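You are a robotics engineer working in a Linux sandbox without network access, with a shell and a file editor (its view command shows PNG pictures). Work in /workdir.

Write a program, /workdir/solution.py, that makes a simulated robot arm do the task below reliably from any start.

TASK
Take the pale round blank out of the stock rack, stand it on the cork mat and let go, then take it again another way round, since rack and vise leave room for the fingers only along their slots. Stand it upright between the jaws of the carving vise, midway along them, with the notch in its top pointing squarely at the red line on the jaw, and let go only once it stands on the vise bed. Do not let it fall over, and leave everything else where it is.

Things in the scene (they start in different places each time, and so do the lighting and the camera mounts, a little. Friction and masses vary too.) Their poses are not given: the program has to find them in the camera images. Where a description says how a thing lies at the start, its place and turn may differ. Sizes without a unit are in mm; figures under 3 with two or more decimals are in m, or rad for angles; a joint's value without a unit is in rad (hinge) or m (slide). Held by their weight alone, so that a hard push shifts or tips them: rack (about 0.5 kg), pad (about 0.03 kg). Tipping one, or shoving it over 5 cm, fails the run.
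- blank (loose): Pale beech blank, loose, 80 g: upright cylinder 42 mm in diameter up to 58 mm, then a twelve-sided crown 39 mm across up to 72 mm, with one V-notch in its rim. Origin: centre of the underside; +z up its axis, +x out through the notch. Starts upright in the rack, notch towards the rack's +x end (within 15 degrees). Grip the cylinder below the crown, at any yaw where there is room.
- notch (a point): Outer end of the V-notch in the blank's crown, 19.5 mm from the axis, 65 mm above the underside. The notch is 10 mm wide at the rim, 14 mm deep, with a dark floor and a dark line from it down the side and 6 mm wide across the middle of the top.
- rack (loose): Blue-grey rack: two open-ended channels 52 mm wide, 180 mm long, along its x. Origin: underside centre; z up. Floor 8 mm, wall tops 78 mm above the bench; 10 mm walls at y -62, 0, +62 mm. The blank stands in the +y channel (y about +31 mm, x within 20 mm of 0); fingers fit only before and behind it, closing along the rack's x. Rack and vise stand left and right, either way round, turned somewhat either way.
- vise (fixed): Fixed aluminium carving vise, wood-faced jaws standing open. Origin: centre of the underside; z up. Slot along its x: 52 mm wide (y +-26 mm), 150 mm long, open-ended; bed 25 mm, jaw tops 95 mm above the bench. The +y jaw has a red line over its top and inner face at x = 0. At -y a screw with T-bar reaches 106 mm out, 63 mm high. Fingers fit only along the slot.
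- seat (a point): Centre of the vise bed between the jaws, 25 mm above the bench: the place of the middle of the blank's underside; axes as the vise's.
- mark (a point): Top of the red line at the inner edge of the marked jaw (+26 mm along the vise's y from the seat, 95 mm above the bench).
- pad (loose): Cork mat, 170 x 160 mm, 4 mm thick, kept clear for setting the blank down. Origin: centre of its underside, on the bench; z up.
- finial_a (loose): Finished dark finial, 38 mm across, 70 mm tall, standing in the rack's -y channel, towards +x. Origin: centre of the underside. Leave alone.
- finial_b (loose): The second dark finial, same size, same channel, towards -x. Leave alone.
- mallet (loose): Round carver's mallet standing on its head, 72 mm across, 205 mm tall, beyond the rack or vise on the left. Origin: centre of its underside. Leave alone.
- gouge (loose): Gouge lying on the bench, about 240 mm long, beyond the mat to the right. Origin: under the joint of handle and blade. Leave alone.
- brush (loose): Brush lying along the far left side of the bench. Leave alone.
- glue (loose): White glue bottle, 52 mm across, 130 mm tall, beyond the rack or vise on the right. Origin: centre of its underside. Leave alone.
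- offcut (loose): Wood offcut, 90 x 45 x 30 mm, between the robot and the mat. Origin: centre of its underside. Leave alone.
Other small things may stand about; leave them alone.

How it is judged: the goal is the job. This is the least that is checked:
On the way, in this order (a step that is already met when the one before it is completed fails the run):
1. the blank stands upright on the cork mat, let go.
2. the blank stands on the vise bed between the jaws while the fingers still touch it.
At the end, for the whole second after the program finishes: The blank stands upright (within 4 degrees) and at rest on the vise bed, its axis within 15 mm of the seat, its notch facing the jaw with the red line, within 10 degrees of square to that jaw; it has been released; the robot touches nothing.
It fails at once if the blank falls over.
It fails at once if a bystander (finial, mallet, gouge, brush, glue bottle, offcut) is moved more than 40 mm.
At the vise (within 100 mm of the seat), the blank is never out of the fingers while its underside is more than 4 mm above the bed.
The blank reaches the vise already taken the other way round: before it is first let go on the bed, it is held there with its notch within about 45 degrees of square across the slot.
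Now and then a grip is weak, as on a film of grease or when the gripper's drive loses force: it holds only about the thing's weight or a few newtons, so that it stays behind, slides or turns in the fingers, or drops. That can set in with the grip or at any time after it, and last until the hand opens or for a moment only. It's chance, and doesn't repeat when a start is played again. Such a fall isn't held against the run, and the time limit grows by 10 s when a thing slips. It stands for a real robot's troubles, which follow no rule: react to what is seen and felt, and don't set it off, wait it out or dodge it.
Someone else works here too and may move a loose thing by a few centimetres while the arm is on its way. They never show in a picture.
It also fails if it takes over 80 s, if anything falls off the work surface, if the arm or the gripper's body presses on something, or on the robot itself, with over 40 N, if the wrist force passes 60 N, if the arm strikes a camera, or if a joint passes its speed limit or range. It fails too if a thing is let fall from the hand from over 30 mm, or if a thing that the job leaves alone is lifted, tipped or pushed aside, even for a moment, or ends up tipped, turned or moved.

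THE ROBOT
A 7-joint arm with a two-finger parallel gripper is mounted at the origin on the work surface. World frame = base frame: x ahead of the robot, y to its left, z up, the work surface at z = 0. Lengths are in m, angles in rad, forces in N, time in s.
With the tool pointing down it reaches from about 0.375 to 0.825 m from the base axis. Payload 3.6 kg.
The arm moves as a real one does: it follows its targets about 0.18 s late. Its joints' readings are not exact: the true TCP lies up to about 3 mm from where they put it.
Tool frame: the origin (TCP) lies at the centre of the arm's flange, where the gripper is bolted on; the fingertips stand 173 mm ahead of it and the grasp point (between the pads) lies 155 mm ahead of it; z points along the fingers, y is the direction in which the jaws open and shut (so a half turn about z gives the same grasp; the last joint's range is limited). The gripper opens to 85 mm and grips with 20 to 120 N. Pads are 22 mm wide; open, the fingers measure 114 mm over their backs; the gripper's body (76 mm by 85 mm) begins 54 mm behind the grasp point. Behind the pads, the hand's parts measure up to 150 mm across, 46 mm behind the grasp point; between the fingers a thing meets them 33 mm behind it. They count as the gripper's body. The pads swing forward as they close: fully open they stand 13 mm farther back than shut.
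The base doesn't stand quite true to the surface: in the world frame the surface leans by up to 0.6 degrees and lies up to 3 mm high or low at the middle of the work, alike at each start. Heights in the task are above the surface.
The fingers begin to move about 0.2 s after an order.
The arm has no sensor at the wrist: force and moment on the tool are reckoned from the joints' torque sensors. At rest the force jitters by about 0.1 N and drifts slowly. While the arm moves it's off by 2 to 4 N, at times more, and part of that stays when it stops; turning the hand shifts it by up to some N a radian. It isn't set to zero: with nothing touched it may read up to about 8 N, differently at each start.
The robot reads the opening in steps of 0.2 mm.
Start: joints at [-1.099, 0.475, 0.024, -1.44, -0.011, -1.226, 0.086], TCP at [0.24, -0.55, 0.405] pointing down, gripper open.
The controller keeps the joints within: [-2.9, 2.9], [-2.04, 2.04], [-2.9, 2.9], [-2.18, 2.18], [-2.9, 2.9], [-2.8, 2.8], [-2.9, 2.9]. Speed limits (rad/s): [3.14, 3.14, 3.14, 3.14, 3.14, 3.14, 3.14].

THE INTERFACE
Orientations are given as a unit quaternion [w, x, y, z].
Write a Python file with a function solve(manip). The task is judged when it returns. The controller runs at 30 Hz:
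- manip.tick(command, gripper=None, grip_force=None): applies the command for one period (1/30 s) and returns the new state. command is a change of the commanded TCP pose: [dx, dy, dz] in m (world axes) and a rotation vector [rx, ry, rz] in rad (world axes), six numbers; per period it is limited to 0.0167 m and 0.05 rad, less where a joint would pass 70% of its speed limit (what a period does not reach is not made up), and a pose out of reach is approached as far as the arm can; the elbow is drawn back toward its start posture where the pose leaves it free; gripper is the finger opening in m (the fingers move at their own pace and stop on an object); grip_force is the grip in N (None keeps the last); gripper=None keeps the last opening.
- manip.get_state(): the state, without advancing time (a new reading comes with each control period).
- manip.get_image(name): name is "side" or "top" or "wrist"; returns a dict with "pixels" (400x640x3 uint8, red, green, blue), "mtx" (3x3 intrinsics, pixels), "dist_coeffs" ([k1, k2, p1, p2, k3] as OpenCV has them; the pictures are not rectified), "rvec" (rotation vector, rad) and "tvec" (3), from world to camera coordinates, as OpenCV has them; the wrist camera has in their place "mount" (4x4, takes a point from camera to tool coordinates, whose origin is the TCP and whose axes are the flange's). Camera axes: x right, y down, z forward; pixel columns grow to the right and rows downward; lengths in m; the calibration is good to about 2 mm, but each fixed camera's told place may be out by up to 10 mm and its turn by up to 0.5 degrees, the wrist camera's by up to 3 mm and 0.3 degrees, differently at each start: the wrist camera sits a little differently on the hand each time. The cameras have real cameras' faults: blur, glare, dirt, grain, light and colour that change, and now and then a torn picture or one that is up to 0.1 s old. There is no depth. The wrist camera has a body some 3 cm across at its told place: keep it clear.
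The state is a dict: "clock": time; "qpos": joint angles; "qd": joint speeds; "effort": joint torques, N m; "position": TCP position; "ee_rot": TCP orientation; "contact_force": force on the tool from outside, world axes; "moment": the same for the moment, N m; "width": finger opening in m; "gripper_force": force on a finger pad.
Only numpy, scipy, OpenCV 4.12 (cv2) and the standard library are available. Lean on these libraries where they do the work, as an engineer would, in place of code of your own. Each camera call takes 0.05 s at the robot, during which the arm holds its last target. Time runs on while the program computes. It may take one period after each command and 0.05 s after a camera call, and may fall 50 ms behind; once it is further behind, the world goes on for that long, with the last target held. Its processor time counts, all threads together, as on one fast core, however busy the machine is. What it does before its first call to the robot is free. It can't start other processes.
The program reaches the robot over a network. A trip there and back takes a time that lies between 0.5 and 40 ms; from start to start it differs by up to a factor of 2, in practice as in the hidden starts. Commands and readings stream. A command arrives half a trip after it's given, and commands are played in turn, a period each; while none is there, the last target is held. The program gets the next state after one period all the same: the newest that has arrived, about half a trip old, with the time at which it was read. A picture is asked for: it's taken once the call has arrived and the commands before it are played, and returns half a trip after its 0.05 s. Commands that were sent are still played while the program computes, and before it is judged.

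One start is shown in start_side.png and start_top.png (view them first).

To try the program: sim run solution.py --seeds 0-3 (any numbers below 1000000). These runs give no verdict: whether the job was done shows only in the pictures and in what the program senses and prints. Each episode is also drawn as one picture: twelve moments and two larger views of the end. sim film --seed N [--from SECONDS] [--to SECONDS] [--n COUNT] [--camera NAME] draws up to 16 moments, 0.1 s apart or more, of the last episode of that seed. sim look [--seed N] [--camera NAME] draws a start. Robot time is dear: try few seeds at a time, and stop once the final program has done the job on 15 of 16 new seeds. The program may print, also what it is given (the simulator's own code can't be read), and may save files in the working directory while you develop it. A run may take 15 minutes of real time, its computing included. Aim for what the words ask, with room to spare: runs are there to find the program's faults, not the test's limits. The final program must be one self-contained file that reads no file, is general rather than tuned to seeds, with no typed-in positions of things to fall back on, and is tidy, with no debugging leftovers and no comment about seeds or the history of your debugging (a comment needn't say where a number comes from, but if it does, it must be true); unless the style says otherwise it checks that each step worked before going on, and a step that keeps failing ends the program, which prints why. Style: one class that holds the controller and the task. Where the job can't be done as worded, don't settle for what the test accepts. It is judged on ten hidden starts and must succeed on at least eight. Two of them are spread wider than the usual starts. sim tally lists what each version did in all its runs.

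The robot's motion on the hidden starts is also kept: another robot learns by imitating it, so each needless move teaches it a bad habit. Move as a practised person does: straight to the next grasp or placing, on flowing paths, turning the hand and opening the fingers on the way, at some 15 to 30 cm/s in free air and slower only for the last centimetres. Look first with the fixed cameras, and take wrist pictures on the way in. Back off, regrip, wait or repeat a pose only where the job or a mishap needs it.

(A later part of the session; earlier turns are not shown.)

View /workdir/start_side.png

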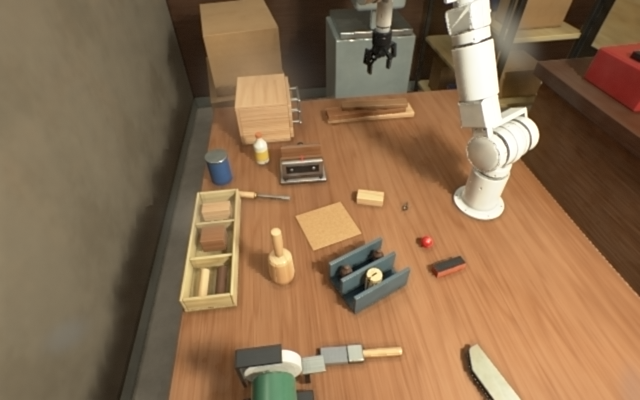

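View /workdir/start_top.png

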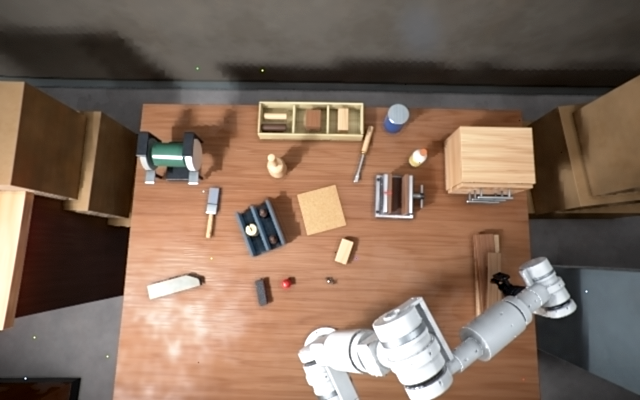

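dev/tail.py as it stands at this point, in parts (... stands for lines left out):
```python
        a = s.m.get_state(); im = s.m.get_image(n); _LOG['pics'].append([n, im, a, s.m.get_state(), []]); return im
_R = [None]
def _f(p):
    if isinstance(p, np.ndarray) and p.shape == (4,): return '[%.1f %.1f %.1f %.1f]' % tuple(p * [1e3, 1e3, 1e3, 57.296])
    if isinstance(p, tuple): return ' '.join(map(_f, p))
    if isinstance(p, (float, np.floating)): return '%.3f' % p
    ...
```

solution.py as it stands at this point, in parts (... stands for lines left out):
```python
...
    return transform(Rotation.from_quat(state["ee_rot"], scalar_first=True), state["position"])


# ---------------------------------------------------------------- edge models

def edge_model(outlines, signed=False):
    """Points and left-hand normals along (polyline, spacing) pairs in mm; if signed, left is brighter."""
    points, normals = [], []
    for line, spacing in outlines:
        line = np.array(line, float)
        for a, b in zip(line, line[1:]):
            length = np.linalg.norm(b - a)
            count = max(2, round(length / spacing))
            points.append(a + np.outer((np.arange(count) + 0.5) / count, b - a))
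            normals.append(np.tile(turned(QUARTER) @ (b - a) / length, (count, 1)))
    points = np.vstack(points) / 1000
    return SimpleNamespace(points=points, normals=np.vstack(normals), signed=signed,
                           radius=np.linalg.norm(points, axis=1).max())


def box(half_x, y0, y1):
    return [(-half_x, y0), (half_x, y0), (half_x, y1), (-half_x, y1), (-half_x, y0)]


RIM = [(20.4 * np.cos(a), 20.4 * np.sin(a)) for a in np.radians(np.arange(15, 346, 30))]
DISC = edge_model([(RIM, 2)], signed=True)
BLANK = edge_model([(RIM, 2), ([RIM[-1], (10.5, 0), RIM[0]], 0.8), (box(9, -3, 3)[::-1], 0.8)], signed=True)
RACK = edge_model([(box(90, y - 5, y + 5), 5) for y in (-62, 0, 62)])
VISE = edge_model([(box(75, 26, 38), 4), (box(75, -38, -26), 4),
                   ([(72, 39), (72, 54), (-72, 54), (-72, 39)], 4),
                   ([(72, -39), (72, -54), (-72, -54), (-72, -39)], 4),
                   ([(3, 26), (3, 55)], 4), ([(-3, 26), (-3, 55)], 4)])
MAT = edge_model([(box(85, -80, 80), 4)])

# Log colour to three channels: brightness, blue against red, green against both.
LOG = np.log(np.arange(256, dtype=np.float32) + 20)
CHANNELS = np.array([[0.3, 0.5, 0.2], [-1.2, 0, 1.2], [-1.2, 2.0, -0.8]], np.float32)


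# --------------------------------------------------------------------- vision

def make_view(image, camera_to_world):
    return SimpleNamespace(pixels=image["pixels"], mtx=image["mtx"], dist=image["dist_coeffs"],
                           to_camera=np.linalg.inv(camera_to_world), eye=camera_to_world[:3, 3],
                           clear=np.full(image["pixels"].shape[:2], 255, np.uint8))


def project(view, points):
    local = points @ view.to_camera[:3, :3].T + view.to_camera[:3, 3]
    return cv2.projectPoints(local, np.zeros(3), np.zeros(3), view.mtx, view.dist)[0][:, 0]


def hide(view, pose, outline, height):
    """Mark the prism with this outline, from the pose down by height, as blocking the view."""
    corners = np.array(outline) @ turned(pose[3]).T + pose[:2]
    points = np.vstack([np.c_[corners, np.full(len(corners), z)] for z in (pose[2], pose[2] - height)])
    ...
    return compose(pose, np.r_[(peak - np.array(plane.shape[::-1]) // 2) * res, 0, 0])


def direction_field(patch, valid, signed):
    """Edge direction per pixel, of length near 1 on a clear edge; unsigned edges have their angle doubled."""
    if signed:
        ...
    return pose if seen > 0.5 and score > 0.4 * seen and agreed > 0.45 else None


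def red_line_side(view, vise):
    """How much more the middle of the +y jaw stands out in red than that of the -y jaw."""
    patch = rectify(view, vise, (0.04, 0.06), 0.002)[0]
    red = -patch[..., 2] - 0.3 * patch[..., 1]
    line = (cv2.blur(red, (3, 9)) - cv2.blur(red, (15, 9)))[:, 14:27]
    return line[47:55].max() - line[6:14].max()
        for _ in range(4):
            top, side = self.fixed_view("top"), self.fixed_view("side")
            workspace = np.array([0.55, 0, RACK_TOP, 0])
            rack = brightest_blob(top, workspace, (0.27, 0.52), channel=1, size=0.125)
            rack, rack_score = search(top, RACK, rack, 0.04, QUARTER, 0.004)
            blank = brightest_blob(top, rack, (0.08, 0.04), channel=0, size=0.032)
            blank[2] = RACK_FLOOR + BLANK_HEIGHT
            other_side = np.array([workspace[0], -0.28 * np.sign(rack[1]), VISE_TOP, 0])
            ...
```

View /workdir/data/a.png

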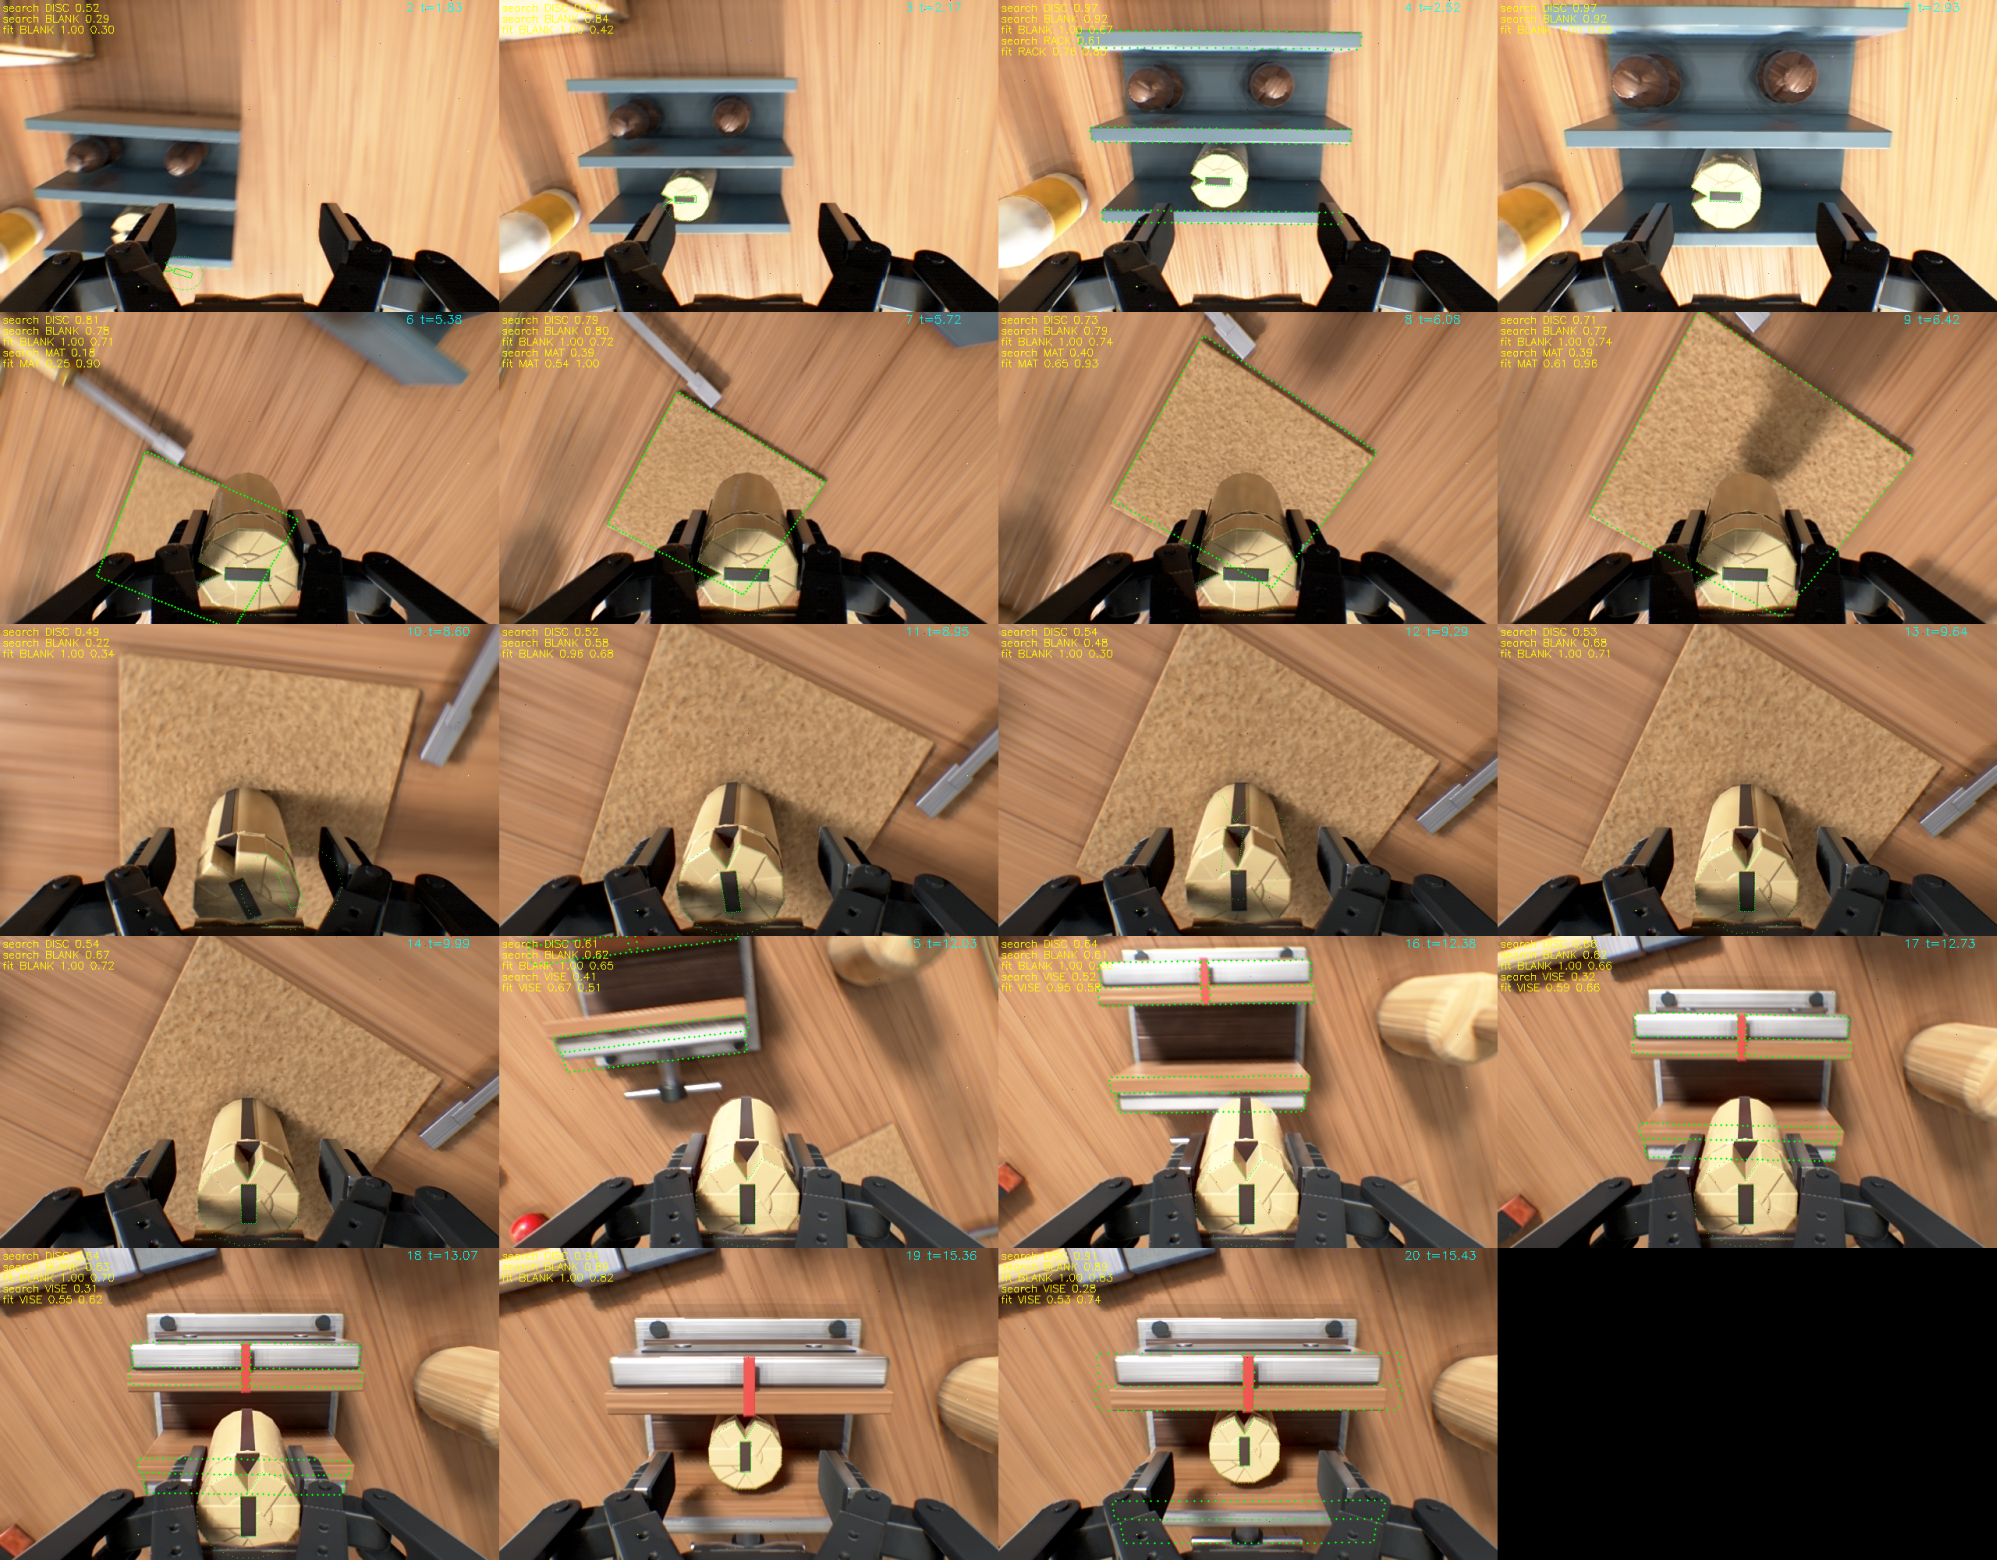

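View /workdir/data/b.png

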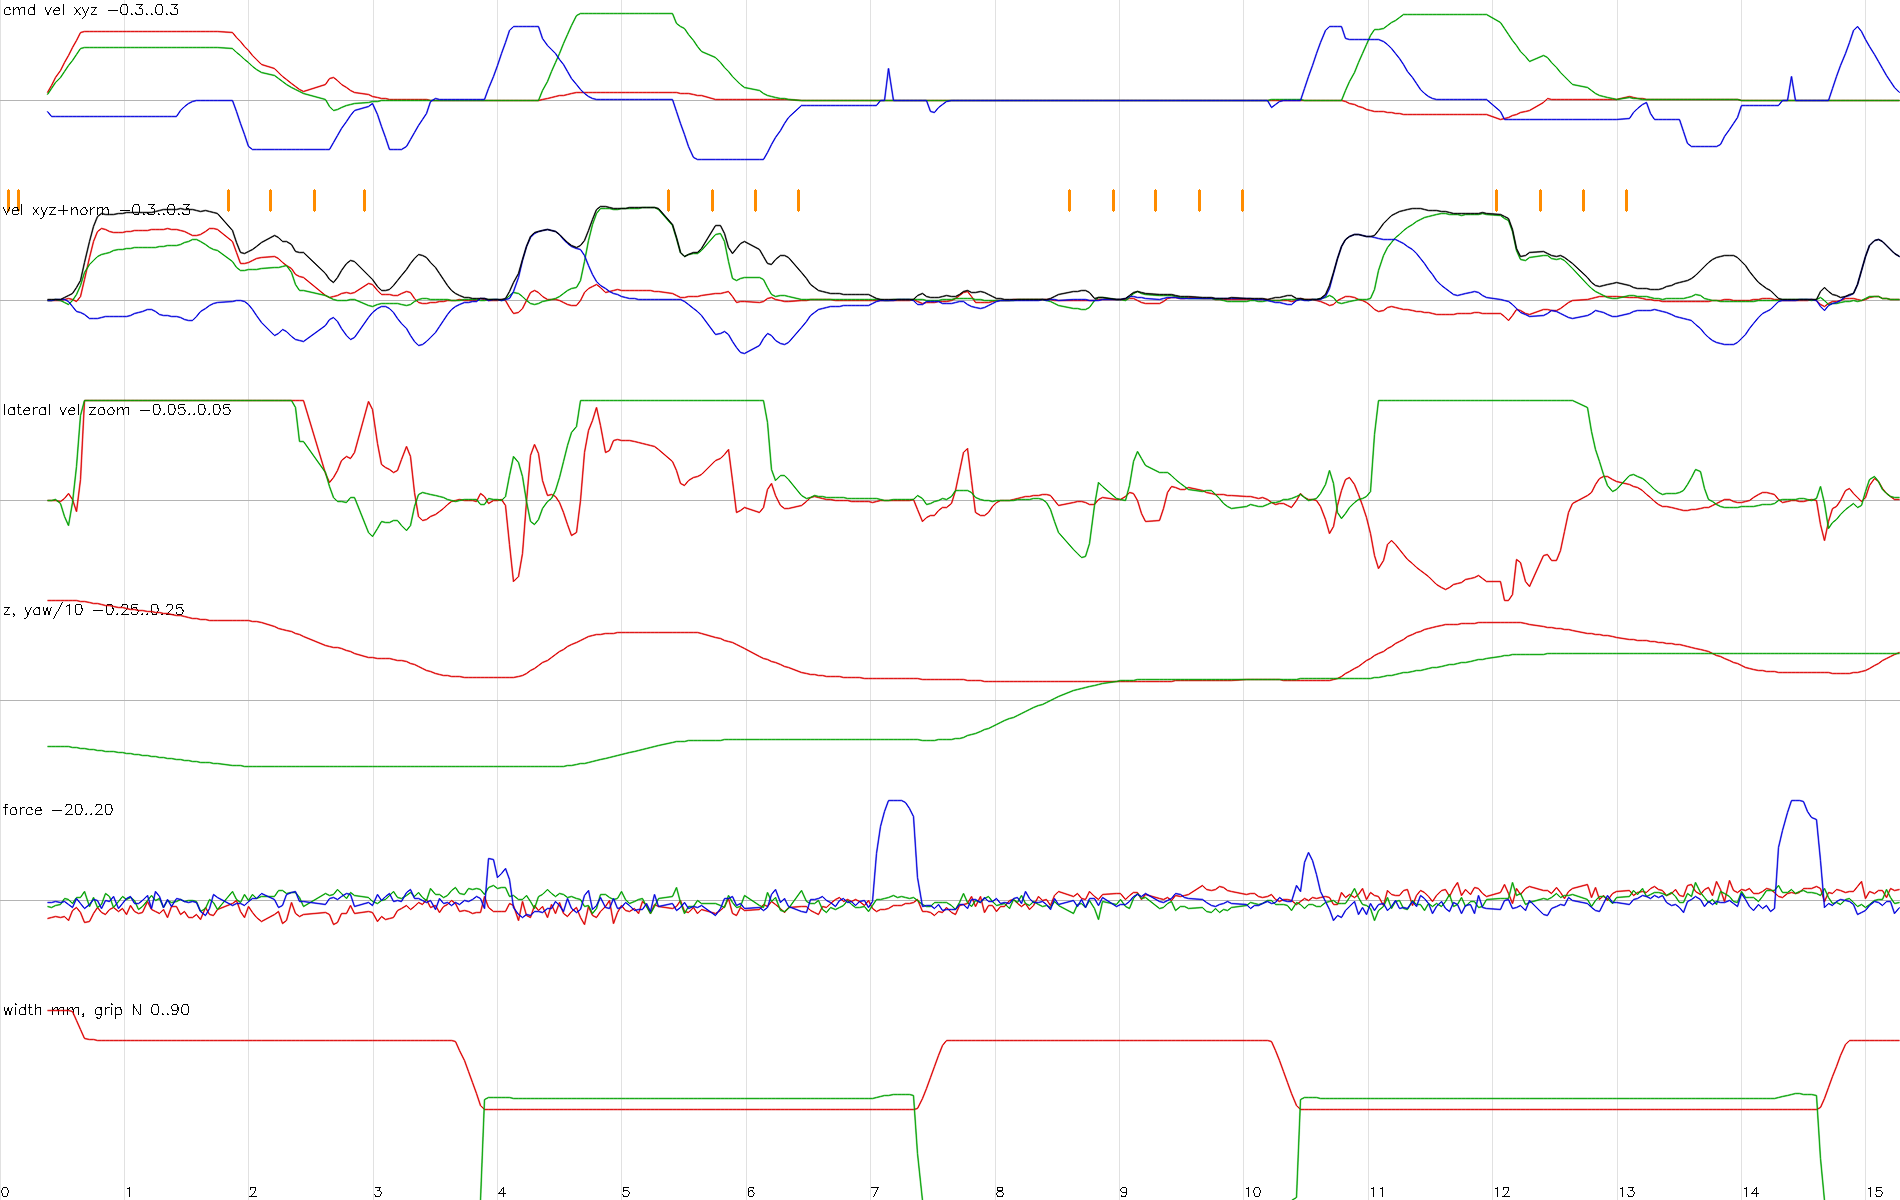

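```bash
cd /workdir; python3 - <<'E'
s=open('solution.py').read()
a=s.index('# ---------------------------------------------------------------- edge models'); b=s.index('def make_view')
s=s[:a]+'''# ---------------------------------------------------------------- edge models

# Log colour to three channels: brightness, blue against red, green against both.
LOG = np.log(np.arange(256, dtype=np.float32) + 20)
CHANNELS = np.array([[0.3, 0.5, 0.2], [-1.2, 0, 1.2], [-1.2, 2.0, -0.8]], np.float32)
BRIGHT, BLUE, GREEN, ANY = range(4)


def edge(line, spacing, channel=ANY, depths=(0, 0)):
    """Points along a polyline (mm), on whose left the channel is the higher.

    depths are how far below the top face the upper and lower end of the side under this edge lie.
    """
    rows = []
    for a, b in zip(np.array(line, float), np.array(line[1:], float)):
        length = np.linalg.norm(b - a)
        count = max(2, round(length / spacing))
        normal = turned(QUARTER) @ (b - a) / length
        rows += [np.r_[a + (b - a) * (i + 0.5) / count, depths, normal, channel] for i in range(count)]
    return np.array(rows)


def edge_model(*edges, blooms=False):
    rows = np.vstack(edges)
    return SimpleNamespace(points=rows[:, :2] / 1000, depths=rows[:, 2:4] / 1000, normals=rows[:, 4:6],
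                           channels=rows[:, 6].astype(int), blooms=blooms)


def box(half_x, y0, y1):
    return [(-half_x, y0), (half_x, y0), (half_x, y1), (-half_x, y1), (-half_x, y0)]


def jaw(side):
    """A vise jaw: a strip of wood, with aluminium behind it and a little lower."""
    return np.vstack([edge(side * np.array([(-73, 26), (73, 26)]), 4, BRIGHT),
                      edge(side * np.array([(-72, 38), (72, 38)]), 4, BLUE, (0, 9)),
                      edge(side * np.array([(75, 41), (75, 53)]), 1.5, BLUE, (10, 10)),
                      edge(side * np.array([(-75, 53), (-75, 41)]), 1.5, BLUE, (10, 10))])


RIM = [(20.3 * np.cos(a), 20.3 * np.sin(a)) for a in np.radians(np.arange(15, 346, 30))]
BLANK = edge_model(edge(RIM, 2, BRIGHT), edge([RIM[-1], (10.5, 0), RIM[0]], 0.8, BRIGHT),
                   edge(box(9, -3, 3)[::-1], 0.7, BRIGHT), blooms=True)
RACK = edge_model(*(edge(box(90, y - 5, y + 5), 5) for y in (-62, 0, 62)))
VISE = edge_model(jaw(1), jaw(-1), edge([(3, 55), (3, 27)], 2.5, GREEN), edge([(-3, 27), (-3, 55)], 2.5, GREEN))
MAT = edge_model(edge(box(85, -80, 80), 4))


# --------------------------------------------------------------------- vision

'''+s[b:]
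a=s.index('def direction_field'); b=s.index('def red_line_side')
s=s[:a]+'''def apparent_points(view, model, pose):
    """Where the model's edges appear on the plane of its top face, in its own axes."""
    eye = relative(pose, np.r_[view.eye, 0])
    upper, lower = (eye[:2] + (model.points - eye[:2]) * (eye[2] / (eye[2] + depth[:, None]))
                    for depth in model.depths.T)
    side_shows = ((lower - upper) * model.normals).sum(1) > 0
    return np.where(side_shows[:, None], lower, upper)


def direction_field(patch, valid, channel):
    """Edge direction per pixel, of length near 1 on a clear edge; for ANY the angle is doubled."""
    if channel != ANY:
        patch = patch[..., channel:channel + 1]
    gx, gy = (cv2.Sobel(patch, cv2.CV_32F, *order).reshape(patch.shape) for order in ((1, 0), (0, 1)))
    xx, yy, xy = (np.einsum("ijk,ijk->ij", a, b) for a, b in ((gx, gx), (gy, gy), (gx, gy)))
    energy = xx + yy
    energy += 4 * np.median(energy[::3, ::3]) + 1e-3
    if channel != ANY:
        return np.dstack([gx, gy]) * (valid / np.sqrt(energy))[..., None]
    return np.dstack([xx - yy, 2 * xy]) * (valid / energy)[..., None]


def search(view, model, guess, reach, turn, res):
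    """Best match of the model within reach (m) and turn (rad) of the guess: its pose and score."""
    half = int(np.linalg.norm(model.points, axis=1).max() * 1.05 / res) + 1
    patch, valid = rectify(view, guess, half * res + np.asarray(reach), res / 2)
    small = cv2.pyrDown(patch)
    fields = {channel: direction_field(small, valid[::2, ::2], channel) for channel in set(model.channels)}
    best = (-np.inf,)
    for angle in np.linspace(-turn, turn, 2 * int(np.ceil(turn * half / 2.7)) + 1):
        points = apparent_points(view, model, guess + [0, 0, 0, angle]) @ turned(angle).T
        cells = np.clip(np.round(points / res).astype(int), -half, half) + half
        heading = (np.arctan2(*model.normals.T[::-1]) + angle) * np.where(model.channels == ANY, 2, 1)
        templates = np.zeros((4, 2 * half + 1, 2 * half + 1, 2), np.float32)
        np.add.at(templates, (model.channels, cells[:, 1], cells[:, 0]), np.c_[np.cos(heading), np.sin(heading)])
        scores = sum(cv2.matchTemplate(field, templates[channel], cv2.TM_CCORR) for channel, field in fields.items())
        _, score, _, corner = cv2.minMaxLoc(scores)
        best = max(best, (score / len(cells), corner, angle))
    score, corner, angle = best
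    shift = (np.add(corner, half) - (np.array(patch.shape[1::-1]) - 1) / 4) * res
    return compose(guess, np.r_[shift, 0, angle]), score


def fit(view, model, pose, res, height_doubt):
    """Pull the model onto the nearest edges; its apparent size gives the height.

    Returns the pose, the share of the model in sight, and the share of that which lies on an edge.
    """
    points = apparent_points(view, model, pose) / res
    patch, valid = rectify(view, pose, (np.abs(points).max(0) + 16) * res, res)
    patch = cv2.GaussianBlur(patch, (0, 0), 1.0)
    centre = np.array(patch.shape[1::-1]) // 2
    inside = cv2.erode(valid.astype(np.uint8), np.ones((7, 7), np.uint8))
    seen = inside[tuple(np.round(points + centre).astype(int).T[::-1])] > 0
    if seen.sum() < 20:
        return pose, 0.0, 0.0
    points, normals, channels = points[seen], model.normals[seen], model.channels[seen]
    rows = np.arange(len(points))
    # The unknowns: shift (2), turn and growth in the plane, and how far bright parts bloom over dark ones.
    motions = np.stack([np.broadcast_to([1, 0], points.shape), np.broadcast_to([0, 1], points.shape),
                        points @ turned(QUARTER).T, points, normals * model.blooms], axis=2)
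    jacobian = np.einsum("ij,ijk->ik", normals, motions)
    prior = np.diag([0.1, 0.1, 10, (2 * (view.eye[2] - pose[2]) / height_doubt) ** 2, 1])
    change = np.zeros(5)
    offsets = np.arange(-7, 7.1, 0.5)
    for window in (4.0, 3.0, 2.0, 1.5):
        probes = (points + motions @ change + centre)[:, None] + offsets[:, None] * normals[:, None]
        slope = np.gradient(cv2.remap(patch, probes.astype(np.float32), None, cv2.INTER_LINEAR), axis=1)
        strength = np.dstack([np.maximum(slope, 0), np.linalg.norm(slope, axis=2)])[rows, :, channels]
        left, middle, right = strength[:, :-2], strength[:, 1:-1], strength[:, 2:]
        peaks = middle * (middle >= left) * (middle > right) * np.exp(-0.5 * (offsets[1:-1] / window) ** 2)
        pick = rows, peaks.argmax(1)
        left, middle, right, found = left[pick], middle[pick], right[pick], peaks[pick] > 0
        between = found * 0.25 * (right - left) / (np.abs(2 * middle - left - right) + 1e-9)
        wanted = offsets[1:-1][pick[1]] + between + jacobian @ change
        trust = found * np.minimum(1, middle / (np.median(middle) + 1e-9))
        for _ in range(3):
            weighted = jacobian.T * trust / (1 + (2 * (wanted - jacobian @ change) / window) ** 2) ** 2
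            change = np.linalg.solve(weighted @ jacobian + prior, weighted @ wanted)
    agreed = found & (np.abs(wanted - jacobian @ change) < 1.5)
    apparent = compose(pose, np.r_[change[:2] * res, 0, change[2]])
    position = view.eye + (apparent[:3] - view.eye) / (1 + change[3])
    return np.r_[position, apparent[3]], seen.mean(), agreed.mean()


def find_fixture(view, model, guess, reach, turn):
    """Rack, vise or mat in a wrist picture, or None."""
    pose, score = search(view, model, guess, reach, turn, 0.003)
    pose, _, _ = fit(view, model, pose, 0.0012, 0.004)
    pose, seen, agreed = fit(view, model, pose, 0.0007, 0.004)
    return pose if seen > 0.4 and score > 0.35 * seen and agreed > 0.55 else None


def find_blank(view, guess, reach, any_yaw=False):
    """The top of the upright blank in a wrist picture, or None."""
    if any_yaw:
        guess, _ = search(view, BLANK, guess, reach, QUARTER, 0.002)
        pose, score = max((search(view, BLANK, guess + [0, 0, 0, flip], 0.004, 0.25, 0.001) for flip in (0, np.pi)),
                          key=lambda found: found[1])
    else:
        pose, score = search(view, BLANK, guess, reach, 0.2, 0.0012)
    pose, _, _ = fit(view, BLANK, pose, 0.0005, 0.04)
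    pose, seen, agreed = fit(view, BLANK, pose, 0.0003, 0.02)
    return pose if seen > 0.5 and score > 0.45 and agreed > 0.45 else None


'''+s[b:]
s=s.replace("channel=1, size","BLUE, size").replace("channel=0, size","BRIGHT, size").replace("-patch[..., 2] - 0.3 * patch[..., 1]","-patch[..., GREEN] - 0.3 * patch[..., BLUE]")
open('solution.py','w').write(s)
E
cat > dev/t3.py <<'E'
import sys,pickle,time,re,numpy as np
sys.path.insert(0,'/workdir'); import solution as S
from types import SimpleNamespace as NS
rng=np.random.default_rng(0); Q=[]
for n in ('search','fit'):
    def w(*a,fn=getattr(S,n),**k): r=fn(*a,**k); Q.append(r[1:]); return r
    setattr(S,n,w)
f=lambda p:'None' if p is None else '%.1f %.1f %.1f %.1f'%tuple(p*[1e3,1e3,1e3,57.3])
def g(l,n):
    m=re.search(n+r' \[([^\]]*)\]',l); return None if not m else np.array(m[1].split(),float)/[1e3,1e3,1e3,57.296]
for seed in sys.argv[2:]:
    L=pickle.load(open(f'data/run{seed}.pkl','rb')); print('seed',seed); k=0
    for l in L['ev']:
        m=re.search(r'watch_(\w+) .*pic(\d+)',l)
        if not m: continue
        _,im,a,b,calls=L['pics'][int(m[2])]; k+=1
        if k>22: break
        T=np.linalg.inv(calls[0][4]); v=S.make_view(im,T); v.hand=S.hand_pose(T@np.linalg.inv(im['mount'])); held=g(l,'held')
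        me=NS(state=b,held=held); o=''
        if sys.argv[1]=='blank':
            gs=g(l,'blank') if m[1]=='blank' or held is None else S.compose(v.hand,held)
            for ay in (False,True):
                t=time.process_time(); Q.clear(); p=S.find_blank(v,gs+np.r_[rng.uniform(-.015,.015,2),0,rng.uniform(-.1,.1)+ay*2],.06,ay)
                o+=' | %s sc %.2f %s %.0fms'%(f(p if held is None or p is None else S.relative(v.hand,p)),max(q[0] for q in Q[:-2]),np.round(Q[-1],2),(time.process_time()-t)*1e3)
        elif m[1]=='vise':
            S.BlankSetter.hide_hand(me,v)
            for j in range(2):
                gs=g(l,'vise')+np.r_[rng.uniform(-.02,.02,2),0,rng.uniform(-.05,.05)]; gs[2]=.095
                t=time.process_time(); Q.clear(); p=S.find_fixture(v,S.VISE,gs,.035,.12)
                o+=' | %s sc %.2f %s %.0fms'%(f(p),Q[0][0],np.round(Q[-1],2),(time.process_time()-t)*1e3)
        if o: print(m[2],m[1],o)
E
python3 dev/t3.py blank 0 1 2 3 4; python3 dev/t3.py vise 1 3 4
```

```text
seed 0
2 blank  | 623.8 -300.0 87.1 1.7 sc 0.57 [1.  0.6] 20ms | 631.0 -274.5 82.2 57.7 sc 0.62 [1.   0.55] 33ms
3 blank  | 632.1 -274.8 84.4 12.2 sc 0.86 [1.   0.84] 16ms | 632.2 -274.7 84.2 12.2 sc 0.83 [1.   0.84] 28ms
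4 blank  | 632.1 -274.1 82.1 11.7 sc 0.87 [1.   0.88] 14ms | 632.1 -274.1 82.0 371.8 sc 0.84 [1.   0.85] 27ms
5 blank  | 632.3 -274.8 82.5 11.9 sc 0.81 [1.   0.93] 14ms | 632.3 -274.8 82.5 371.9 sc 0.82 [1.   0.93] 27ms
6 mat  | -1.3 -0.5 21.7 101.9 sc 0.85 [1.   0.97] 14ms | -1.3 -0.6 21.7 101.9 sc 0.83 [1.   0.97] 27ms
7 mat  | -1.5 -0.6 21.4 101.8 sc 0.90 [1.   0.99] 14ms | -1.5 -0.6 21.4 101.8 sc 0.89 [1.   0.99] 27ms
8 mat  | -1.6 -0.7 21.3 101.9 sc 0.91 [1.   0.99] 13ms | -1.7 -0.7 21.3 101.9 sc 0.88 [1.   0.99] 27ms
9 mat  | -1.6 -0.7 21.3 101.7 sc 0.87 [1. 1.] 14ms | -1.5 -0.7 21.3 101.7 sc 0.88 [1. 1.] 27ms
10 blank  | 493.8 3.4 78.0 38.3 sc 0.60 [0.73 0.82] 14ms | 493.7 3.3 78.1 218.2 sc 0.67 [0.87 0.73] 27ms
11 blank  | 493.8 2.8 78.8 37.4 sc 0.54 [0.75 0.81] 13ms | 493.7 2.7 79.0 217.2 sc 0.58 [0.87 0.73] 28ms
12 blank  | 493.1 2.1 80.0 37.4 sc 0.57 [0.79 0.72] 14ms | None sc 0.52 [1.   0.49] 29ms
13 blank  | 493.8 2.7 78.7 36.5 sc 0.59 [0.84 0.76] 14ms | 493.7 2.7 78.9 216.2 sc 0.62 [0.9  0.82] 28ms
14 blank  | 493.4 2.3 79.4 37.1 sc 0.59 [0.83 0.71] 14ms | 494.6 3.3 77.7 215.8 sc 0.60 [0.9  0.83] 28ms
15 blank  | 493.4 2.3 79.5 37.0 sc 0.58 [0.81 0.72] 14ms | 493.6 2.5 79.3 216.9 sc 0.60 [0.9  0.66] 28ms
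16 blank  | 493.6 2.5 79.0 37.0 sc 0.61 [0.83 0.74] 14ms | 494.1 3.0 78.2 216.3 sc 0.62 [0.9 0.8] 28ms
17 blank  | 493.7 2.6 78.9 36.9 sc 0.63 [0.83 0.72] 14ms | 493.4 2.4 79.3 216.6 sc 0.63 [0.9  0.69] 27ms
18 blank  | 493.7 2.6 78.9 216.7 sc 0.65 [0.9  0.69] 13ms | 493.7 2.6 78.8 576.5 sc 0.61 [0.9  0.71] 26ms
19 blank  | 512.5 11.0 75.2 198.8 sc 0.51 [1.   0.53] 14ms | 514.6 11.7 75.3 368.4 sc 0.54 [1.   0.62] 28ms
20 blank  | 509.1 11.9 77.6 210.0 sc 0.58 [1.   0.54] 15ms | 491.6 -0.3 78.1 397.0 sc 0.58 [0.94 0.73] 29ms
21 blank  | 490.7 -1.1 76.4 217.0 sc 0.62 [0.96 0.7 ] 15ms | 491.0 -0.9 76.8 397.0 sc 0.67 [0.95 0.75] 29ms
22 blank  | 491.2 -0.8 77.1 217.1 sc 0.60 [0.87 0.73] 14ms | 491.6 -0.5 77.6 397.3 sc 0.64 [0.92 0.76] 27ms
23 blank  | 491.7 -0.5 77.8 217.2 sc 0.59 [0.85 0.74] 14ms | 491.6 -0.5 77.8 397.3 sc 0.63 [0.91 0.77] 27ms
seed 1
2 blank  | 534.7 362.9 85.0 -19.8 sc 0.86 [1.   0.52] 14ms | 534.6 362.6 85.7 340.7 sc 0.80 [1.  0.5] 27ms
3 blank  | 536.0 365.6 79.1 -20.1 sc 0.93 [1.   0.91] 14ms | 536.0 365.5 79.1 339.9 sc 0.94 [1.   0.91] 28ms
4 blank  | 535.6 363.5 81.0 -20.4 sc 0.93 [1.   0.95] 14ms | 535.6 363.6 80.9 339.6 sc 0.94 [1.   0.94] 29ms
5 blank  | 535.4 364.3 79.8 -20.5 sc 0.93 [1.   0.95] 14ms | 535.4 364.3 79.8 339.5 sc 0.93 [1.   0.97] 28ms
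6 blank  | 536.1 362.7 80.9 -20.4 sc 0.91 [1.   0.95] 15ms | 536.1 362.7 80.9 339.6 sc 0.90 [1.   0.95] 28ms
7 blank  | 535.8 363.0 80.9 -20.9 sc 0.89 [1.   0.89] 14ms | 535.9 363.0 80.9 339.1 sc 0.87 [1.   0.89] 29ms
8 mat  | -0.3 2.5 26.9 85.0 sc 0.82 [0.95 0.9 ] 14ms | -0.4 2.5 26.8 84.9 sc 0.79 [0.95 0.89] 28ms
9 mat  | -0.3 2.6 26.8 84.7 sc 0.77 [0.95 0.88] 15ms | -0.3 2.6 26.8 84.7 sc 0.74 [0.95 0.88] 28ms
10 mat  | -0.3 2.4 26.9 85.1 sc 0.73 [0.95 0.87] 15ms | -0.5 2.4 26.7 84.9 sc 0.71 [0.95 0.89] 28ms
11 mat  | -0.2 2.5 27.1 85.1 sc 0.75 [0.95 0.9 ] 14ms | -0.2 2.5 27.0 85.0 sc 0.70 [0.95 0.9 ] 28ms
12 blank  | 665.5 78.9 77.4 47.3 sc 0.78 [0.93 0.89] 14ms | 665.5 78.9 77.4 407.4 sc 0.74 [0.93 0.85] 27ms
13 blank  | 665.2 78.5 77.4 47.0 sc 0.84 [0.96 0.94] 13ms | 665.1 78.4 77.3 407.0 sc 0.85 [0.96 0.94] 28ms
14 blank  | 664.9 78.0 77.1 46.8 sc 0.81 [0.96 0.95] 14ms | 664.9 77.9 77.1 406.7 sc 0.77 [0.96 0.94] 28ms
15 vise  | -1.8 2.4 22.6 -0.2 sc 0.77 [1.   0.83] 16ms | -1.8 2.4 22.6 -0.2 sc 0.69 [1.   0.81] 27ms
16 vise  | -1.6 2.3 22.9 -0.2 sc 0.76 [1.   0.83] 13ms | -1.6 2.3 22.9 -0.2 sc 0.73 [1.   0.82] 28ms
17 vise  | -1.7 2.3 22.8 -0.1 sc 0.79 [1.   0.83] 14ms | -1.6 2.3 22.9 -0.2 sc 0.75 [1.   0.82] 27ms
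18 vise  | -1.6 2.3 22.8 -0.0 sc 0.74 [1.   0.77] 14ms | -1.7 2.3 22.8 -0.1 sc 0.73 [1.  0.8] 28ms
19 vise  | -1.7 2.3 22.8 -0.2 sc 0.78 [1.   0.83] 15ms | -1.7 2.3 22.8 -0.2 sc 0.73 [1.   0.81] 30ms
20 vise  | -1.7 2.3 22.8 -0.2 sc 0.77 [1.   0.83] 15ms | -1.7 2.3 22.9 -0.2 sc 0.70 [1.   0.84] 29ms
21 vise  | -1.6 2.4 22.8 -0.2 sc 0.78 [1.  0.8] 14ms | -1.6 2.4 22.8 -0.1 sc 0.72 [1.   0.79] 29ms
22 blank  | 554.5 -307.3 98.5 116.3 sc 0.90 [1.   0.89] 14ms | 554.5 -307.3 98.4 476.3 sc 0.91 [1.  0.9] 30ms
23 vise  | 554.7 -307.6 97.6 116.1 sc 0.92 [1.   0.91] 14ms | 554.7 -307.6 97.6 476.1 sc 0.93 [1.   0.89] 29ms
seed 2
2 blank  | 511.9 188.7 84.6 -102.1 sc 0.89 [1.   0.64] 15ms | 510.5 182.4 92.4 258.3 sc 0.83 [1.   0.59] 31ms
3 blank  | 511.8 189.8 83.2 -102.2 sc 0.93 [1.   0.91] 14ms | 511.8 189.8 83.1 257.9 sc 0.95 [1.   0.91] 29ms
4 blank  | 512.2 190.3 78.6 -102.2 sc 0.94 [1.   0.87] 13ms | 512.2 190.3 78.5 257.9 sc 0.95 [1.   0.88] 28ms
5 blank  | 512.5 189.2 80.2 -102.1 sc 0.91 [1.   0.87] 14ms | 512.5 189.2 80.2 257.9 sc 0.94 [1.   0.87] 28ms
6 mat  | -1.0 -0.1 17.2 -6.7 sc 0.77 [1.   0.86] 14ms | -1.0 -0.1 17.3 -6.7 sc 0.71 [1.   0.87] 29ms
7 mat  | -1.4 -0.1 16.6 -6.0 sc 0.66 [1.   0.82] 14ms | 17.5 -2.1 9.4 177.9 sc 0.61 [1.   0.47] 30ms
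8 blank  | None sc 0.53 [1.   0.42] 15ms | None sc 0.66 [1.   0.39] 30ms
9 blank  | None sc 0.54 [1.   0.38] 15ms | None sc 0.58 [1.   0.43] 31ms
10 blank  | 527.9 -75.7 80.6 -5.7 sc 0.51 [1.   0.48] 15ms | 526.4 -75.1 78.5 183.1 sc 0.50 [1.   0.47] 31ms
11 blank  | 523.4 -75.7 70.8 -0.0 sc 0.52 [1.   0.56] 15ms | 524.6 -75.6 73.7 179.7 sc 0.48 [1.   0.49] 31ms
12 blank  | 502.8 -75.9 76.6 0.4 sc 0.51 [0.93 0.69] 15ms | 528.3 -76.1 81.9 177.7 sc 0.49 [1.   0.48] 31ms
13 blank  | 524.7 -75.2 73.1 0.6 sc 0.52 [1.   0.48] 15ms | 524.1 -75.7 72.9 180.0 sc 0.48 [1.   0.52] 32ms
14 blank  | 502.7 -75.9 76.5 0.4 sc 0.53 [0.94 0.72] 17ms | None sc 0.50 [1.   0.43] 33ms
15 blank  | 502.7 -75.9 76.6 0.5 sc 0.52 [0.93 0.72] 15ms | 526.1 -75.1 77.2 182.4 sc 0.50 [1.   0.46] 34ms
16 blank  | 502.5 -75.9 76.2 0.6 sc 0.55 [0.94 0.71] 17ms | 528.3 -76.1 81.7 177.9 sc 0.49 [1.  0.5] 32ms
17 blank  | 502.7 -75.9 76.4 0.5 sc 0.53 [0.94 0.69] 16ms | 526.1 -75.1 77.4 183.2 sc 0.50 [1.  0.5] 30ms
18 blank  | 502.7 -75.9 76.4 0.4 sc 0.54 [0.93 0.7 ] 14ms | 524.0 -75.6 73.5 179.3 sc 0.51 [1.  0.5] 30ms
19 blank  | 502.7 -75.9 76.4 0.4 sc 0.53 [0.93 0.7 ] 16ms | 524.2 -75.6 73.5 179.3 sc 0.50 [1.   0.48] 30ms
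20 blank  | 502.7 -75.9 76.5 0.4 sc 0.53 [0.94 0.7 ] 14ms | 524.9 -75.6 74.2 179.9 sc 0.50 [1.   0.46] 32ms
21 blank  | 502.8 -75.9 76.6 0.4 sc 0.52 [0.93 0.7 ] 17ms | 524.3 -75.7 73.2 180.3 sc 0.51 [1.  0.5] 31ms
22 blank  | 502.7 -75.9 76.5 0.4 sc 0.59 [0.93 0.7 ] 16ms | 526.3 -75.1 77.9 182.6 sc 0.49 [1.  0.5] 36ms
23 blank  | 502.8 -75.9 76.6 0.4 sc 0.55 [0.93 0.7 ] 17ms | 525.9 -75.3 76.5 183.2 sc 0.50 [1.   0.45] 34ms
seed 3
2 blank  | 374.8 294.7 83.4 -19.8 sc 0.73 [1.   0.52] 20ms | None sc 0.64 [1.   0.42] 31ms
3 blank  | 375.0 297.3 80.1 -21.1 sc 0.89 [1.   0.81] 16ms | 375.0 296.9 80.8 338.8 sc 0.91 [1.   0.79] 34ms
4 blank  | 375.1 296.1 81.0 -20.5 sc 0.93 [1.   0.92] 15ms | 375.1 296.1 81.0 339.4 sc 0.94 [1.   0.91] 32ms
5 blank  | 375.6 296.2 80.9 -20.5 sc 0.92 [1.   0.91] 16ms | 375.6 296.2 80.9 339.6 sc 0.94 [1.   0.93] 30ms
6 mat  | -2.5 0.4 22.1 89.4 sc 0.92 [1.   0.91] 20ms | -2.4 0.4 22.3 89.4 sc 0.86 [1.  0.9] 32ms
7 mat  | -2.2 0.5 22.5 89.1 sc 0.89 [1.   0.89] 15ms | -2.2 0.5 22.5 89.2 sc 0.86 [1.   0.88] 32ms
8 mat  | -3.0 0.3 21.6 89.4 sc 0.89 [1.   0.95] 16ms | -2.9 0.4 21.6 89.4 sc 0.85 [1.   0.95] 31ms
9 blank  | 591.4 42.1 76.8 35.5 sc 0.78 [0.91 0.82] 17ms | 591.4 42.0 77.0 395.5 sc 0.79 [0.91 0.81] 31ms
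10 blank  | 591.8 41.8 76.9 35.4 sc 0.69 [0.95 0.76] 14ms | 592.0 41.9 76.8 395.4 sc 0.71 [0.95 0.76] 31ms
11 vise  | 0.6 0.0 28.1 179.6 sc 0.82 [0.95 0.88] 17ms | 0.5 0.0 28.0 179.7 sc 0.76 [0.96 0.89] 31ms
12 vise  | 0.7 -0.0 28.2 179.7 sc 0.80 [0.96 0.87] 15ms | 0.6 -0.0 28.1 179.8 sc 0.76 [0.96 0.88] 30ms
13 vise  | 0.6 0.1 28.1 179.8 sc 0.77 [0.96 0.86] 17ms | 0.6 0.0 28.1 179.7 sc 0.75 [0.96 0.83] 29ms
14 vise  | 0.6 -0.0 28.2 179.7 sc 0.78 [0.95 0.88] 14ms | 0.6 -0.0 28.2 179.8 sc 0.74 [0.96 0.86] 30ms
15 blank  | 559.0 -283.7 98.8 95.2 sc 0.92 [1.   0.99] 14ms | 559.0 -283.7 98.8 455.2 sc 0.94 [1.   0.99] 29ms
seed 4
2 blank  | 559.5 -340.4 92.4 -6.2 sc 0.53 [1.  0.5] 16ms | 572.9 -311.9 79.6 231.8 sc 0.65 [1.   0.56] 31ms
3 blank  | 572.1 -313.0 80.3 -6.8 sc 0.87 [1.   0.76] 21ms | None sc 0.71 [1.   0.44] 33ms
4 blank  | 571.7 -313.2 79.1 -7.1 sc 0.93 [1.   0.89] 15ms | 571.8 -313.1 78.9 352.9 sc 0.93 [1.   0.89] 31ms
5 blank  | 572.3 -313.2 77.8 -7.2 sc 0.93 [1.   0.89] 15ms | 572.3 -313.2 77.7 352.8 sc 0.92 [1.   0.88] 30ms
6 mat  | -0.0 0.6 21.6 87.7 sc 0.89 [1.   0.83] 16ms | -0.1 0.6 21.6 87.7 sc 0.80 [1.   0.79] 31ms
7 mat  | 0.7 0.4 22.8 87.7 sc 0.88 [1.   0.83] 15ms | 0.6 0.4 22.7 87.7 sc 0.81 [1.   0.86] 31ms
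8 mat  | 0.7 0.4 22.7 87.7 sc 0.85 [1.   0.81] 16ms | 0.7 0.3 22.7 87.7 sc 0.76 [1.   0.81] 29ms
9 mat  | 0.6 0.4 22.6 87.6 sc 0.83 [1.   0.85] 20ms | 0.6 0.4 22.6 87.6 sc 0.79 [1.   0.83] 36ms
10 blank  | 594.8 -20.5 74.3 31.1 sc 0.55 [0.92 0.8 ] 14ms | 620.0 -11.2 75.1 363.6 sc 0.54 [1.   0.54] 30ms
11 blank  | 594.7 -20.3 74.3 30.6 sc 0.68 [0.97 0.72] 15ms | 606.0 -12.9 64.6 205.9 sc 0.60 [1.   0.48] 30ms
12 blank  | 594.3 -20.4 73.6 30.7 sc 0.71 [1.   0.82] 14ms | None sc 0.63 [1.   0.44] 30ms
13 blank  | 594.1 -20.7 73.2 30.5 sc 0.68 [1.  0.8] 14ms | 594.2 -20.6 73.4 390.3 sc 0.68 [1.   0.79] 29ms
14 blank  | 594.4 -20.5 73.7 30.4 sc 0.71 [1.   0.79] 15ms | 594.5 -20.5 73.8 390.5 sc 0.70 [1.   0.79] 29ms
15 vise  | -0.2 0.3 25.5 0.4 sc 0.73 [1.   0.78] 13ms | -0.1 0.3 25.6 0.3 sc 0.67 [1.   0.79] 29ms
16 vise  | -0.0 0.2 25.6 0.2 sc 0.74 [1.   0.82] 15ms | 0.0 0.2 25.7 0.2 sc 0.69 [1.   0.82] 29ms
17 vise  | -0.2 0.2 25.5 0.3 sc 0.75 [1.   0.86] 15ms | -0.2 0.2 25.6 0.3 sc 0.69 [1.   0.85] 31ms
18 vise  | -0.1 0.3 25.6 0.3 sc 0.76 [1.   0.87] 15ms | -0.1 0.3 25.5 0.2 sc 0.69 [1.   0.89] 30ms
19 blank  | 541.2 312.7 96.3 66.9 sc 0.90 [1.   0.97] 15ms | 541.2 312.7 96.3 427.0 sc 0.89 [1.   0.97] 29ms
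seed 1
15 vise  | 543.7 -269.1 92.4 26.1 sc 0.19 [0.44 0.69] 80ms | 543.6 -269.3 92.1 25.8 sc 0.20 [0.44 0.66] 45ms
16 vise  | 547.9 -289.7 96.3 28.3 sc 0.33 [0.51 0.57] 19ms | 545.9 -289.2 95.4 25.7 sc 0.33 [0.52 0.67] 19ms
17 vise  | 555.1 -308.6 94.2 25.4 sc 0.41 [0.47 0.9 ] 19ms | 555.1 -308.6 94.2 25.4 sc 0.43 [0.47 0.91] 19ms
18 vise  | 556.5 -309.0 93.6 26.0 sc 0.43 [0.48 0.9 ] 19ms | 556.5 -309.0 93.6 26.1 sc 0.43 [0.48 0.9 ] 19ms
19 vise  | 555.2 -308.5 93.6 25.6 sc 0.50 [0.56 0.91] 19ms | 555.2 -308.4 94.2 25.6 sc 0.49 [0.56 0.88] 20ms
20 vise  | 555.8 -309.2 91.1 25.7 sc 0.49 [0.56 0.86] 19ms | 555.5 -308.5 94.0 25.7 sc 0.49 [0.56 0.91] 19ms
21 vise  | 555.1 -308.3 95.0 25.7 sc 0.49 [0.56 0.84] 19ms | 554.9 -308.2 95.5 25.7 sc 0.49 [0.56 0.82] 19ms
23 vise  | 555.1 -308.2 95.6 25.8 sc 0.48 [0.56 0.79] 19ms | 555.4 -308.5 94.7 25.8 sc 0.48 [0.56 0.79] 19ms
seed 3
11 vise  | 556.8 -283.9 97.1 4.8 sc 0.50 [0.56 0.88] 19ms | 556.8 -284.0 97.4 4.9 sc 0.50 [0.56 0.85] 18ms
12 vise  | None sc 0.68 [0.96 0.41] 19ms | 557.6 -291.2 95.6 5.6 sc 0.73 [0.97 0.84] 20ms
13 vise  | 557.1 -284.9 96.5 5.0 sc 0.46 [0.46 0.97] 19ms | 557.2 -284.9 96.3 5.0 sc 0.44 [0.46 0.97] 18ms
14 vise  | 557.6 -283.6 93.8 5.0 sc 0.39 [0.44 0.84] 18ms | 557.6 -283.6 93.7 5.0 sc 0.39 [0.44 0.86] 18ms
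seed 4
15 vise  | 547.4 307.7 97.7 -22.8 sc 0.43 [0.47 0.65] 19ms | 547.5 307.8 97.1 -22.8 sc 0.44 [0.47 0.63] 19ms
16 vise  | 540.9 311.5 93.9 -24.2 sc 0.75 [0.97 0.77] 20ms | 540.8 311.4 93.2 -24.1 sc 0.76 [0.97 0.74] 20ms
17 vise  | 542.0 311.3 93.3 -23.4 sc 0.56 [0.61 0.73] 19ms | 541.9 311.2 93.4 -23.5 sc 0.55 [0.61 0.73] 19ms
18 vise  | 542.2 311.1 93.5 -23.4 sc 0.52 [0.56 0.71] 19ms | 542.2 311.1 93.3 -23.4 sc 0.52 [0.56 0.73] 19ms
```

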